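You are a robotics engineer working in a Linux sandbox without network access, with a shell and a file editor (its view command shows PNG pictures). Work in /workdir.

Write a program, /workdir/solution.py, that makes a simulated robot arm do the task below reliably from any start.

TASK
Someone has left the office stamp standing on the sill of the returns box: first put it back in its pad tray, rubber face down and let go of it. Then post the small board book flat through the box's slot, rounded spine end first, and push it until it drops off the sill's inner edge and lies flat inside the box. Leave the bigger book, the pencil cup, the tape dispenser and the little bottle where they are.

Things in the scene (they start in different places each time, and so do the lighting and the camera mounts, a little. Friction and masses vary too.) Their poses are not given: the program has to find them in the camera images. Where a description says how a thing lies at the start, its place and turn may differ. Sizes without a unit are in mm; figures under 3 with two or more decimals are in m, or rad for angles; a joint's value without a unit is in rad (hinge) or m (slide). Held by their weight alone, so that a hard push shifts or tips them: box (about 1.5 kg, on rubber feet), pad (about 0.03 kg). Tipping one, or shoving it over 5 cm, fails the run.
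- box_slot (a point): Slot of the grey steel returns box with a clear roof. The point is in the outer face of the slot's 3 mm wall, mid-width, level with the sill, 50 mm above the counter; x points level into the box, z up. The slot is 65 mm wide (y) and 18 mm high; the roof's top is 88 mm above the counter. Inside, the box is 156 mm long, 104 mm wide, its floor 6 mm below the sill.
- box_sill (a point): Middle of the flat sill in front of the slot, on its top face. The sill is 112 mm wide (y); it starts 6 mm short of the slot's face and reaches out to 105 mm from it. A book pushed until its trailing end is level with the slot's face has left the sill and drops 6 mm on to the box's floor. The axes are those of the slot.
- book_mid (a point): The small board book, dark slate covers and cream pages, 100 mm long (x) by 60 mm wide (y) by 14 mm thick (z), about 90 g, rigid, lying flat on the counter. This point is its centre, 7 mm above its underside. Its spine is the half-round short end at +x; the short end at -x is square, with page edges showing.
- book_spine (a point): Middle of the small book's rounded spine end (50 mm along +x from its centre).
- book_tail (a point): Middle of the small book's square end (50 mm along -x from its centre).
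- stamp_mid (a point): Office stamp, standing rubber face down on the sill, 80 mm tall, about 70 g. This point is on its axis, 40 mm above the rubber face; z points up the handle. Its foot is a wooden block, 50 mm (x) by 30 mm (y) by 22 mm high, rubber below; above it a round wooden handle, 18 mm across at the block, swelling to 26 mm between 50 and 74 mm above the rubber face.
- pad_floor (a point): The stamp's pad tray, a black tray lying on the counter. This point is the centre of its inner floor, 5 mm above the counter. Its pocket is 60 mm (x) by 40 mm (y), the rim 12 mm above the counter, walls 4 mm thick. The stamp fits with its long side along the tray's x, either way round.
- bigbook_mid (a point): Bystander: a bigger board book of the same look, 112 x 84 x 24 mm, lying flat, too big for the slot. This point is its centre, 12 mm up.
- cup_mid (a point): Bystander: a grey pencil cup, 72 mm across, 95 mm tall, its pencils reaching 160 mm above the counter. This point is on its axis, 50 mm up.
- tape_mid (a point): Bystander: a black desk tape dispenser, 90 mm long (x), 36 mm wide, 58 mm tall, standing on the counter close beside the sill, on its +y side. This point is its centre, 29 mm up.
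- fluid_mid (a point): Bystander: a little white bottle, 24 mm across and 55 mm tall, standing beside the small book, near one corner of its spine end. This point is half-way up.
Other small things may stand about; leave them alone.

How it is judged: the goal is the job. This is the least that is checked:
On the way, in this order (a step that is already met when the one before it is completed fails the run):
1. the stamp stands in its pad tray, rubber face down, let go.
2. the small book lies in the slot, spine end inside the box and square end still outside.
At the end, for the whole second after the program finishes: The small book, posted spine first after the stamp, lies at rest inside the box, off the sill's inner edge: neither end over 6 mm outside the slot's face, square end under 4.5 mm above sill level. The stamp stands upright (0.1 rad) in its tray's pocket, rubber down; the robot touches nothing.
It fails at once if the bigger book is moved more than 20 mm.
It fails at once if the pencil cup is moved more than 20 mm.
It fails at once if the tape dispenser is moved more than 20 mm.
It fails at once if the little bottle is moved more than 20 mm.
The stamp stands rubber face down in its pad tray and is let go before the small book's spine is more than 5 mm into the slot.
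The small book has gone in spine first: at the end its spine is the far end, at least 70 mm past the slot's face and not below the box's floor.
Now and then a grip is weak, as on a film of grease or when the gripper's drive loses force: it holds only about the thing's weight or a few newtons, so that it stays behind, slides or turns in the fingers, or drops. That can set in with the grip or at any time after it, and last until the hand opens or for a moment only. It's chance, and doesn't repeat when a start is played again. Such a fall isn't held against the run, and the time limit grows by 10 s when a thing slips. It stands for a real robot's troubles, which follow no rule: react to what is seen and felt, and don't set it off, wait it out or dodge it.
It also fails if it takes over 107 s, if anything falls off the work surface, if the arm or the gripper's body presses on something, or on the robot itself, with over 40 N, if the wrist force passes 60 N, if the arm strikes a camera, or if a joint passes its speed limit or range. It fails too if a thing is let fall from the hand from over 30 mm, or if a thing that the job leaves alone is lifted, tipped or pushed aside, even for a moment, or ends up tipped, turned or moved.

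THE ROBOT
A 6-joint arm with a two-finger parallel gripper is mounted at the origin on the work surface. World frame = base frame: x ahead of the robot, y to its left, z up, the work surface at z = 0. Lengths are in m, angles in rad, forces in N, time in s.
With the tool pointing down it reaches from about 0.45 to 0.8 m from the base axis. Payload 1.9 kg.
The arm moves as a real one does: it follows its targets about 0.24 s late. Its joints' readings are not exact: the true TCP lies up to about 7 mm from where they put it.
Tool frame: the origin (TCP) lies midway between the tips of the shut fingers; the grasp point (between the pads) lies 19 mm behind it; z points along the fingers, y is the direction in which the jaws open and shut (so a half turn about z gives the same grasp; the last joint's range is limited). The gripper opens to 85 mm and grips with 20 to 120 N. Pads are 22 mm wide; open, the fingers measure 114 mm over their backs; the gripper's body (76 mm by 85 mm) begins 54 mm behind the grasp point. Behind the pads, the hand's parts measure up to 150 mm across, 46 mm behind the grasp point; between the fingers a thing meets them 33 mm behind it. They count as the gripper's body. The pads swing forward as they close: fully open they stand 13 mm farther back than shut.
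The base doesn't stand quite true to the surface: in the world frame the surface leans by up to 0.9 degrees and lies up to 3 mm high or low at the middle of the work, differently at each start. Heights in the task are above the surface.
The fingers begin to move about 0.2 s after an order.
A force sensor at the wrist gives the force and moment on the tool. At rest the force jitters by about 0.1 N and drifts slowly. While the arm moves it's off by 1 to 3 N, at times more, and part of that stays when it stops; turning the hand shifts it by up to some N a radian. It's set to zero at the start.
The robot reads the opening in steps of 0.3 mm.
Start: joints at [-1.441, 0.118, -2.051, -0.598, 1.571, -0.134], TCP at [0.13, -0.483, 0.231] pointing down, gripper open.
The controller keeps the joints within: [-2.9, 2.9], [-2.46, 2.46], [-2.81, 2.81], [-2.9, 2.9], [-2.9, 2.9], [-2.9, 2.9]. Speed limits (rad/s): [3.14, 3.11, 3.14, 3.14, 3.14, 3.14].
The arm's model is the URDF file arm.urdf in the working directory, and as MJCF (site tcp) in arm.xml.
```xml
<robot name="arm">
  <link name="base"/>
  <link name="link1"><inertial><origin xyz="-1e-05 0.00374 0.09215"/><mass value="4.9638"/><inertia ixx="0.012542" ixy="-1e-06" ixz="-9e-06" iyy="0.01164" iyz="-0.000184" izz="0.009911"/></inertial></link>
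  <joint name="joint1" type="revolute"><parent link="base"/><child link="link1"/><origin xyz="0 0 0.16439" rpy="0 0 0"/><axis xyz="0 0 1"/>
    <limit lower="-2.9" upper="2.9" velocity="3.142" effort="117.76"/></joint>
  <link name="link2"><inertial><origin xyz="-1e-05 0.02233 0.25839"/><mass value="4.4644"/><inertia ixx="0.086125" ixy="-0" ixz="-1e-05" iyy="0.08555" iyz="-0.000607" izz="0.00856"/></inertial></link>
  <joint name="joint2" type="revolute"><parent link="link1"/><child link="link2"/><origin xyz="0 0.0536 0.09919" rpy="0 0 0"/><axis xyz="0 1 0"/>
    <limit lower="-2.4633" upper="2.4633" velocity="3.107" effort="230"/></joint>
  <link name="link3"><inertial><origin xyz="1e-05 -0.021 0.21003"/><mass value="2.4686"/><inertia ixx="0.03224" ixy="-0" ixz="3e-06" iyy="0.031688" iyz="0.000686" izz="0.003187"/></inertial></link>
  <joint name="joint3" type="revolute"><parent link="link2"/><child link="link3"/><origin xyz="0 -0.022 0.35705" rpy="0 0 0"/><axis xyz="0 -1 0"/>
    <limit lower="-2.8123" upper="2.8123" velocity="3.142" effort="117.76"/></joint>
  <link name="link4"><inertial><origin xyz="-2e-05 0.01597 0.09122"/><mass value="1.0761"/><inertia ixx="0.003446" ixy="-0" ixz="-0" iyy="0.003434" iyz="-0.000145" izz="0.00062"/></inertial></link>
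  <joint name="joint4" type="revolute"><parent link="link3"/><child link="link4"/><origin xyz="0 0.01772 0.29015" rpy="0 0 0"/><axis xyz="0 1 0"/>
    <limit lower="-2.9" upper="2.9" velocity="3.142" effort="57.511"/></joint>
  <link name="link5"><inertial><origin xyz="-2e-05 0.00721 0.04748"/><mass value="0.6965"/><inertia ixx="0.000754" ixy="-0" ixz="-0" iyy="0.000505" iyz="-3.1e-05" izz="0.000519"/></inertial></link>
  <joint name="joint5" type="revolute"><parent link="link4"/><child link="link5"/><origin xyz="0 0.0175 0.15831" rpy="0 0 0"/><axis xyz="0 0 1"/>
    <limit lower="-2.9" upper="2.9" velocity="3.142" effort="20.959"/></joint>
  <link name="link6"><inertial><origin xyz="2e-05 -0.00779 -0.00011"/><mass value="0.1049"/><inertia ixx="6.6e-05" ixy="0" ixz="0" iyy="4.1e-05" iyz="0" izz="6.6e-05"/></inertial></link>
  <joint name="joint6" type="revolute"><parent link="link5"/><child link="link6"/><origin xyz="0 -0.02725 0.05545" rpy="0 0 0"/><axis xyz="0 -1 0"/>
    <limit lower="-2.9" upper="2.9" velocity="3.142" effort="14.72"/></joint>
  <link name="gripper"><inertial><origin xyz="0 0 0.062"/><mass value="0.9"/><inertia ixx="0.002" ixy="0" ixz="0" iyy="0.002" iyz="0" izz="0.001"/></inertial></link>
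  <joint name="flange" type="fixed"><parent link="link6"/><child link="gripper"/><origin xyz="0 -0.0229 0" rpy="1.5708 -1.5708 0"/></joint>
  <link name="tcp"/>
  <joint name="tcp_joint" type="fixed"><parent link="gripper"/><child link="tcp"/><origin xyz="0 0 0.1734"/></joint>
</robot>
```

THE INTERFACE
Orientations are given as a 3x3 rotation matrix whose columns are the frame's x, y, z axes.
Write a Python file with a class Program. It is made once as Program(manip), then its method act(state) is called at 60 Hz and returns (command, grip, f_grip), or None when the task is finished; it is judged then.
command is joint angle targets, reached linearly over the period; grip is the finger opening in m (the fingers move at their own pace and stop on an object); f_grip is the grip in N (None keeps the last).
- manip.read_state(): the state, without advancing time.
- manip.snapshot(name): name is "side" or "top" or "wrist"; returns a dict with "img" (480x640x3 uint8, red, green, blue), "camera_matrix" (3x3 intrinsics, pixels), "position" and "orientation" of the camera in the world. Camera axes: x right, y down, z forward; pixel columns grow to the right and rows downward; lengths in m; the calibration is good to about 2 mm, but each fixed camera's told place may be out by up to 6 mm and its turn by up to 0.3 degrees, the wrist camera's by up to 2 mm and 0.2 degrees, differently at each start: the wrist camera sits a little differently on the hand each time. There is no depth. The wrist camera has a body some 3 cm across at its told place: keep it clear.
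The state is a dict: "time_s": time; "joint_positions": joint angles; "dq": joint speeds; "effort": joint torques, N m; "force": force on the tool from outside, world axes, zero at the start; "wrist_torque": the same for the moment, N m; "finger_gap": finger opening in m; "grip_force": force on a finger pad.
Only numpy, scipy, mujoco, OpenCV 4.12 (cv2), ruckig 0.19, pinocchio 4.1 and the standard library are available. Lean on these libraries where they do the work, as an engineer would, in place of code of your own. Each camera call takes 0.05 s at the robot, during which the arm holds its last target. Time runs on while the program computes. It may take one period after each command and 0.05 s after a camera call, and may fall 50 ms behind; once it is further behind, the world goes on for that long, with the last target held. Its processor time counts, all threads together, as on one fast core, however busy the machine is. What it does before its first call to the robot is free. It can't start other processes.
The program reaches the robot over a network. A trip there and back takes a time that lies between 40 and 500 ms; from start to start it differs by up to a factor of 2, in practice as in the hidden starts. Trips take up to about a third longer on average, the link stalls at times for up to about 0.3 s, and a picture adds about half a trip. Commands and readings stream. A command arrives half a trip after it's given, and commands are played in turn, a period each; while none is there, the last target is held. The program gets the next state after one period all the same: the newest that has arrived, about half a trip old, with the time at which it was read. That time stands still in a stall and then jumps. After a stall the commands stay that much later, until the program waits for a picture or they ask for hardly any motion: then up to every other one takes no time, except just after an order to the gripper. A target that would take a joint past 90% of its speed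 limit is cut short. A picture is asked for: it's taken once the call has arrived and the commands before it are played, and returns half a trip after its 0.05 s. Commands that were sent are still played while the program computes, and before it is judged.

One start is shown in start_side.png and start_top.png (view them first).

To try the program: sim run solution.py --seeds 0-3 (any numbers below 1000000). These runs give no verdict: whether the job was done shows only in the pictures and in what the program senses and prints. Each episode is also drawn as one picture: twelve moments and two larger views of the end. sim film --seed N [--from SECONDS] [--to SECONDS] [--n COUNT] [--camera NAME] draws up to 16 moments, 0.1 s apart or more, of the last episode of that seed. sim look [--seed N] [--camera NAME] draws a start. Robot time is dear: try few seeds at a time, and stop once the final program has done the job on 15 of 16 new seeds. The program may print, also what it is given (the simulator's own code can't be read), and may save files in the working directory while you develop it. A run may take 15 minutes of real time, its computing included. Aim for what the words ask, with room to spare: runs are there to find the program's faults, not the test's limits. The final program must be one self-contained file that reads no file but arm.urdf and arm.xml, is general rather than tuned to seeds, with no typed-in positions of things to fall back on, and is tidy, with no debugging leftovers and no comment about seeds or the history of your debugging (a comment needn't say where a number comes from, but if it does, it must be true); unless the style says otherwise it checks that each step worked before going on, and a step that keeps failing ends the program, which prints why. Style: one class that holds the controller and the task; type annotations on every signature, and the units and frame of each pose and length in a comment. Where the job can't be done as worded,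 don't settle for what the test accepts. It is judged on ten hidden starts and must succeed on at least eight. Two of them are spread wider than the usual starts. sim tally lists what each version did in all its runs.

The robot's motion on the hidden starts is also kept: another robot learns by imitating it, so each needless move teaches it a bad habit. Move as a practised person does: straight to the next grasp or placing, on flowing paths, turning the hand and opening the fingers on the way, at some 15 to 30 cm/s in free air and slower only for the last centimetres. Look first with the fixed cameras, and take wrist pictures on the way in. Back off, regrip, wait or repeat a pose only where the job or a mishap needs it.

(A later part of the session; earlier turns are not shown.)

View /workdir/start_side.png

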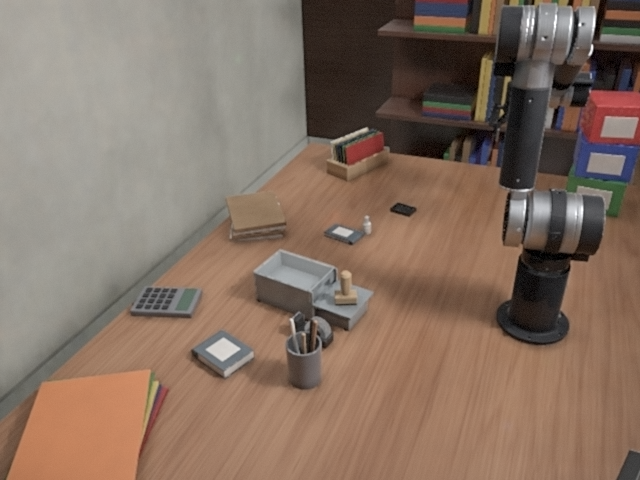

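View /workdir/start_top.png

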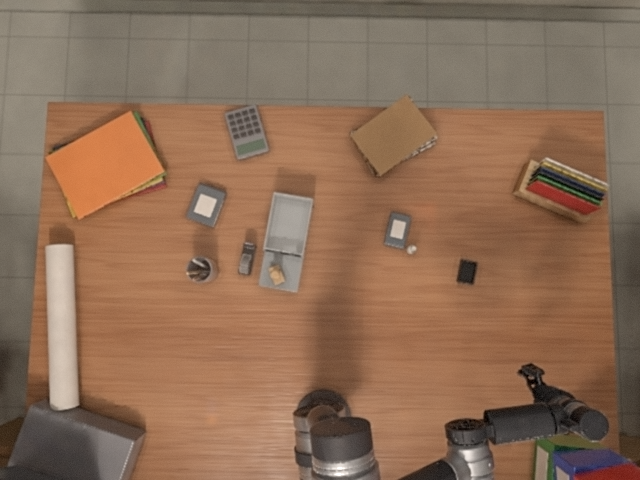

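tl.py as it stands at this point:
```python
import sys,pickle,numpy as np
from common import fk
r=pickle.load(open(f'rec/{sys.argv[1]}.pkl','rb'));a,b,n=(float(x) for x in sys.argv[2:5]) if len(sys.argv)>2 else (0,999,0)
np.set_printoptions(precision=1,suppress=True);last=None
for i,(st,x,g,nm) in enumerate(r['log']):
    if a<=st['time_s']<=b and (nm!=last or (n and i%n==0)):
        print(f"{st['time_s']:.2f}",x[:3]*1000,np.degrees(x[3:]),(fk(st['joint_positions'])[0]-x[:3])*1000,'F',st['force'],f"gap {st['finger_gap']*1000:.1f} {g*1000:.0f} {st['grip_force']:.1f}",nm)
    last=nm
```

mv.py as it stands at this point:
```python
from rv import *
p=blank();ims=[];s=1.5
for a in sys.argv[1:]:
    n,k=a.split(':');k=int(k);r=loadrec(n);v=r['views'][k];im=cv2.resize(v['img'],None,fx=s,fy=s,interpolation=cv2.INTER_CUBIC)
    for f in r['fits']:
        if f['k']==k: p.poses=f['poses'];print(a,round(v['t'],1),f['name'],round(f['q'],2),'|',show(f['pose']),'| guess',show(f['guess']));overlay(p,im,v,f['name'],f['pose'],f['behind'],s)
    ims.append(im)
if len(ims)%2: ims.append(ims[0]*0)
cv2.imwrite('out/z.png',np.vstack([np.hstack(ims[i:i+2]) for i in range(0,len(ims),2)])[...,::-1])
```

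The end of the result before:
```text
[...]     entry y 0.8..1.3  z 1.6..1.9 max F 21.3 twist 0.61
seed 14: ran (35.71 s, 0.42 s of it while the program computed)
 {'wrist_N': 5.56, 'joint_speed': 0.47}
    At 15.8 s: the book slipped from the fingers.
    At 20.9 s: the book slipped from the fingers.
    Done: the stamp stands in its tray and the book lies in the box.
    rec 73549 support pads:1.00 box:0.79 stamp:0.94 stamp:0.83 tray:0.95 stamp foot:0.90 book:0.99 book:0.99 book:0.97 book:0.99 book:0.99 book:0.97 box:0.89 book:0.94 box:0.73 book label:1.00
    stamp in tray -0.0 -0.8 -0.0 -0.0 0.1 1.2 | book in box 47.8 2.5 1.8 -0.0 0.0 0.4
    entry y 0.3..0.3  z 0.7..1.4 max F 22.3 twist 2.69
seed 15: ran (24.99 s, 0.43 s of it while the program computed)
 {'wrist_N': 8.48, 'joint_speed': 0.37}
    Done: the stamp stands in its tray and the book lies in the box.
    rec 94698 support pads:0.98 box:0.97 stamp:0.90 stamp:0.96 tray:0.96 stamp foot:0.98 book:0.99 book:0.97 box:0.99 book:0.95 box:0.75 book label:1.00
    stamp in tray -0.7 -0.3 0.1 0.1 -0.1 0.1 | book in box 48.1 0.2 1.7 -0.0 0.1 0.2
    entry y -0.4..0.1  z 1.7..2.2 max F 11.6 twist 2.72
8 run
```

```bash
cd /workdir; python tl.py 73549 14.6 16.6 4 | sed 's/_persist.//'| cut -c1-150; python tl.py 73549 19.9 21.2 4 | sed 's/_persist.//'| cut -c1-150; python mv.py 73549:5 73549:6 73549:8 73549:10 73549:2 46087:3
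```

View /workdir/out/z.png

```text
14.61 [561.7 374.2   0.4] [131.7 -10.1  -0.1] [-0.1  0.6  4.2] F [ 0.1 -0.  -0.3] gap 78.0 0 0.0 _post_book/_pick_book/_grasp
14.68 [561.7 374.2   0.4] [131.7 -10.1  -0.1] [-0.2  0.5  2.4] F [-0.3  0.1 -0.2] gap 78.0 0 0.0 _post_book/_pick_book/_grasp
14.74 [561.7 374.2   0.4] [131.7 -10.1  -0.1] [-0.3  0.4  1.3] F [-0.2  0.2 -0.1] gap 78.0 0 0.0 _post_book/_pick_book/_grasp
14.81 [561.7 374.2   0.4] [131.7 -10.1  -0.1] [-0.1  0.2  0.8] F [-0.1  0.5 -0.3] gap 73.4 0 0.0 _post_book/_pick_book/_grasp
14.88 [561.7 374.2   0.4] [131.7 -10.1  -0.1] [0.1 0.1 0.6] F [ 0.2  0.2 -0.1] gap 64.1 0 0.0 _post_book/_pick_book/_grasp
14.91 [561.7 374.2   0.4] [131.7 -10.1  -0.1] [0.2 0.1 0.6] F [-1.7 -2.2 21.5] gap 59.4 0 18.5 _post_book/_bring_book/_travel/_follow
14.94 [561.7 374.2   0.5] [131.7 -10.1  -0.1] [0.5 0.2 0.8] F [-1.6  0.   0.5] gap 59.1 0 27.5 _post_book/_bring_book/_travel/_follow
15.01 [561.7 374.2   1.7] [131.7 -10.1  -0.1] [ 0.5  0.2 -0.5] F [-0.1  0.5  2.9] gap 59.1 0 27.8 _post_book/_bring_book/_travel/_follow
15.07 [561.7 374.2   5.4] [131.7 -10.1  -0.1] [ 0.5  0.2 -4.2] F [-0.   0.4  2.8] gap 59.1 0 27.8 _post_book/_bring_book/_travel/_follow
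15.14 [561.7 374.2  12.3] [131.7 -10.1  -0.1] [  0.5   0.2 -11.1] F [1.1 0.4 1.5] gap 59.1 0 27.9 _post_book/_bring_book/_travel/_follow
15.21 [561.7 374.2  22.2] [131.7 -10.1  -0.1] [  0.4   0.1 -21.2] F [-0.3  0.3 -0.2] gap 59.8 0 7.5 _post_book/_bring_book/_travel/_follow
15.28 [561.7 374.1  34.5] [131.7 -10.1  -0.1] [  0.4   0.1 -33.5] F [-0.1  0.  -0.2] gap 60.1 0 3.0 _post_book/_bring_book/_travel/_follow
15.34 [561.6 374.   47.6] [131.6 -10.1  -0.1] [  0.4   0.2 -46.3] F [ 0.3  0.7 -0.8] gap 60.1 0 2.8 _post_book/_bring_book/_travel/_follow
15.41 [561.4 373.4  60.2] [131.4 -10.1  -0.1] [  0.4   0.7 -55.8] F [ 0.3 -0.  -0.9] gap 60.1 0 2.1 _post_book/_bring_book/_travel/_follow
15.47 [560.9 372.3  70.5] [131.  -10.1  -0.1] [  1.2   2.  -59.1] F [-0.7 -0.8 -0.4] gap 59.8 0 1.0 _post_book/_bring_book/_travel/_follow
15.54 [560.4 370.9  77.7] [130.5 -10.1  -0.1] [  2.2   3.6 -56.2] F [ 1.  -1.2 -0.4] gap 52.1 78 0.0 _post_book/_bring_book/_travel/_follow
15.61 [560.  369.8  81.7] [130.1 -10.1  -0.1] [  3.    4.9 -48.5] F [-0.   1.5  0.5] gap 41.8 78 0.0 _post_book/_bring_book/_travel/_follow
15.68 [559.8 369.4  83.1] [130.  -10.1  -0.1] [  3.4   5.3 -37.9] F [ 0.1  0.6 -0. ] gap 31.2 78 0.0 _post_book/_bring_book/_travel/_follow
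15.74 [559.8 369.3  83.3] [130.  -10.1  -0.1] [  3.5   4.9 -26.5] F [-1.1  2.1  0.2] gap 20.6 78 0.0 _post_book/_bring_book/_travel/_follow
15.76 [559.8 369.3  83.3] [130.  -10.1  -0.1] [  3.5   4.7 -23.9] F [-0.7  2.4 -0.1] gap 17.9 78 0.0 _find_again/_wait
15.81 [559.8 369.3  83.3] [130.  -10.1  -0.1] [  3.4   4.1 -16.6] F [-0.8  2.4  0. ] gap 10.0 78 0.0 _find_again/_wait
15.88 [559.8 369.3  83.3] [130.  -10.1  -0.1] [ 2.8  2.9 -9.2] F [0.1 0.6 0. ] gap 5.6 78 0.0 _find_again/_wait
15.94 [559.8 369.3  83.3] [130.  -10.1  -0.1] [ 2.   1.9 -4.8] F [-0.8  0.1  0.9] gap 15.3 78 0.0 _find_again/_wait
16.01 [559.8 369.3  83.3] [130.  -10.1  -0.1] [ 1.2  1.1 -2.7] F [-0.3  0.9  0.1] gap 25.2 78 0.0 _find_again/_wait
16.06 [559.8 369.3  83.3] [130.  -10.1  -0.1] [ 0.8  0.6 -2. ] F [-0.4  0.3  0.1] gap 32.9 78 0.0 _find_again/_travel/_follow
16.07 [559.8 369.3  83.4] [130.  -10.1  -0.1] [ 0.6  0.5 -1.8] F [-0.3  0.5  0. ] gap 35.2 78 0.0 _find_again/_travel/_follow
16.14 [559.9 369.6  82.8] [130.1 -10.1  -0.1] [ 0.2 -0.1 -0.9] F [-0.2  0.3 -0. ] gap 45.2 78 0.0 _find_again/_travel/_follow
16.21 [560.2 370.5  80.3] [130.4 -10.1  -0.1] [-0.4 -1.2  1.8] F [ 0.3  0.5 -0.2] gap 55.1 78 0.0 _find_again/_travel/_follow
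16.27 [560.8 371.9  76.7] [130.9 -10.1  -0.1] [-1.  -2.6  5.7] F [-0.   0.4 -0.2] gap 64.7 78 0.0 _find_again/_travel/_follow
16.34 [561.3 373.2  73.2] [131.4 -10.1  -0.1] [-1.6 -3.8  9.5] F [ 0.1  0.4 -0.1] gap 74.0 78 0.0 _find_again/_travel/_follow
16.41 [561.6 374.   71. ] [131.6 -10.1  -0.1] [-1.9 -4.6 11.7] F [ 0.1  0.3 -0. ] gap 78.0 78 0.0 _find_again/_travel/_follow
16.48 [561.7 374.2  70.4] [131.7 -10.1  -0.1] [-2.  -4.8 12.2] F [0.1 0.3 0.5] gap 78.0 78 0.0 _find_again/_travel/_follow
16.52 [561.7 374.2  70.4] [131.7 -10.1  -0.1] [-2.2 -4.9 11. ] F [-0.3  0.5  0.3] gap 78.0 78 0.0 _find_again/_wait
16.54 [561.7 374.2  70.4] [131.7 -10.1  -0.1] [-2.2 -4.9 10.3] F [-0.5  1.   0.6] gap 78.0 78 0.0 _find_again/_wait
19.96 [562.8 374.9  34.6] [132.1  -9.1  -1.4] [  0.1   0.3 -34.4] F [ 0.2  0.1 -0.3] gap 59.4 0 20.7 _post_book/_bring_book/_travel/_follow
20.02 [562.7 374.6  50.6] [132.   -9.1  -1.4] [  0.1   0.5 -50.2] F [ 0.1  0.7 -2. ] gap 59.4 0 18.9 _post_book/_bring_book/_travel/_follow
20.09 [562.2 373.2  68.5] [131.5  -9.1  -1.4] [  0.4   1.8 -65.2] F [-0.1  0.4 -2.4] gap 59.4 0 18.5 _post_book/_bring_book/_travel/_follow
20.16 [560.4 368.8  85.9] [130.   -9.1  -1.4] [  2.7   6.4 -75.3] F [ 0.6  0.3 -1.4] gap 59.4 0 17.7 _post_book/_bring_book/_travel/_follow
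20.23 [557.1 360.6  99.6] [127.   -9.1  -1.3] [  6.4  14.9 -78.7] F [ 0.7 -1.1 -1.1] gap 59.4 0 15.8 _post_book/_bring_book/_travel/_follow
20.29 [552.9 349.9 109. ] [123.2  -9.2  -1.3] [ 10.8  25.7 -75.3] F [ 1.6  1.1 -3.1] gap 59.4 0 8.9 _post_book/_bring_book/_travel/_follow
20.36 [548.3 338.3 115.3] [119.1  -9.3  -1.2] [ 15.6  36.8 -66.7] F [ 0.3  0.5 -0.7] gap 51.5 78 0.0 _post_book/_bring_book/_travel/_follow
20.43 [543.6 326.6 119.7] [114.9  -9.4  -1.2] [ 19.9  46.7 -54.8] F [-0.5  1.7  0.2] gap 41.2 78 0.0 _post_book/_bring_book/_travel/_follow
20.49 [539.4 315.9 122.7] [111.1  -9.4  -1.2] [ 22.8  53.1 -41.9] F [-0.2  2.  -1.5] gap 30.9 78 0.0 _post_book/_bring_book/_travel/_follow
20.56 [535.9 307.1 124.7] [108.   -9.5  -1.1] [ 23.9  55.  -30.3] F [ 1.7  0.5 -0.2] gap 20.3 78 0.0 _post_book/_bring_book/_travel/_follow
20.62 [533.2 300.4 125.9] [105.6  -9.5  -1.1] [ 22.1  52.3 -21.9] F [ 2.1 -0.8  2. ] gap 9.3 78 0.0 _post_book/_bring_book/_travel/_follow
20.69 [531.3 295.7 126.7] [103.9  -9.6  -1.1] [ 19.4  46.6 -15.5] F [ 1.5 -0.8  0.1] gap 5.0 78 0.0 _post_book/_bring_book/_travel/_follow
20.76 [530.2 293.  127.1] [103.   -9.6  -1.1] [ 16.2  38.8 -10.3] F [-0.7  0.  -0.1] gap 14.9 78 0.0 _post_book/_bring_book/_travel/_follow
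20.82 [529.9 292.  127.2] [102.7  -9.6  -1.1] [12.5 29.8 -6.5] F [0.3 0.8 0.3] gap 24.9 78 0.0 _post_book/_bring_book/_travel/_follow
20.89 [529.8 291.9 127.2] [102.6  -9.6  -1.1] [ 9.  21.2 -3.8] F [ 0.7 -0.4 -0.1] gap 34.9 78 0.0 _post_book/_bring_book/_travel/_follow
20.91 [529.8 291.9 127.2] [102.6  -9.6  -1.1] [ 8.2 19.3 -3.3] F [ 0.9 -0.3 -1.5] gap 37.2 78 0.0 _find_again/_wait
20.96 [529.8 291.9 127.2] [102.6  -9.6  -1.1] [ 6.  14.2 -2.1] F [ 0.8  0.  -1.1] gap 44.8 78 0.0 _find_again/_wait
21.02 [529.8 291.9 127.2] [102.6  -9.6  -1.1] [ 3.8  9.  -0.9] F [-0.5 -0.  -0.7] gap 54.4 78 0.0 _find_again/_wait
21.09 [529.8 291.9 127.2] [102.6  -9.6  -1.1] [ 2.3  5.5 -0.2] F [ 0.4  0.6 -0.1] gap 64.4 78 0.0 _find_again/_wait
21.16 [529.8 291.9 127.2] [102.6  -9.6  -1.1] [1.4 3.4 0.1] F [-0.6  0.  -0.8] gap 73.7 78 0.0 _find_again/_wait
73549:5 13.4 book 0.99 | 562.3 373.5 8.0 -0.1 -0.1 131.7 | guess 557.4 371.9 10.9 0.0 0.0 136.0
73549:6 16.9 book 0.99 | 563.2 374.2 7.4 -1.4 1.0 131.8 | guess 562.3 373.5 8.0 -0.1 -0.1 123.7
73549:8 22.7 book 0.99 | 568.9 371.5 7.7 -1.1 0.0 129.8 | guess 563.2 374.2 7.2 -1.4 0.9 123.9
73549:10 28.4 book 0.97 | 432.0 47.0 83.5 0.0 -0.4 15.2 | guess 431.8 47.2 82.7 -0.1 -1.3 15.3
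73549:10 28.4 box 0.89 | 504.9 63.4 53.5 -0.1 -1.1 14.7 | guess 505.4 63.9 53.9 -0.1 -1.2 14.7
73549:2 4.0 box 0.79 | 505.4 63.9 53.9 -0.1 -1.2 14.7 | guess 500.0 68.0 50.0 0.0 0.0 16.0
73549:2 4.0 stamp 0.94 | 450.5 37.8 52.6 -0.1 -1.2 16.1 | guess 448.9 41.2 52.6 -0.0 -1.2 13.7
46087:3 8.3 stamp 0.65 | 364.4 321.6 58.0 0.1 0.8 0.0 | guess 365.0 321.1 58.9 -0.2 0.3 0.4
46087:3 8.3 stamp 0.81 | 364.4 321.5 59.1 1.0 1.8 0.2 | guess 355.1 326.9 40.1 8.0 8.4 15.3
46087:3 8.3 tray 0.94 | 380.1 318.4 0.6 0.2 0.2 1.3 | guess 381.6 310.4 6.1 0.0 0.0 0.0
```

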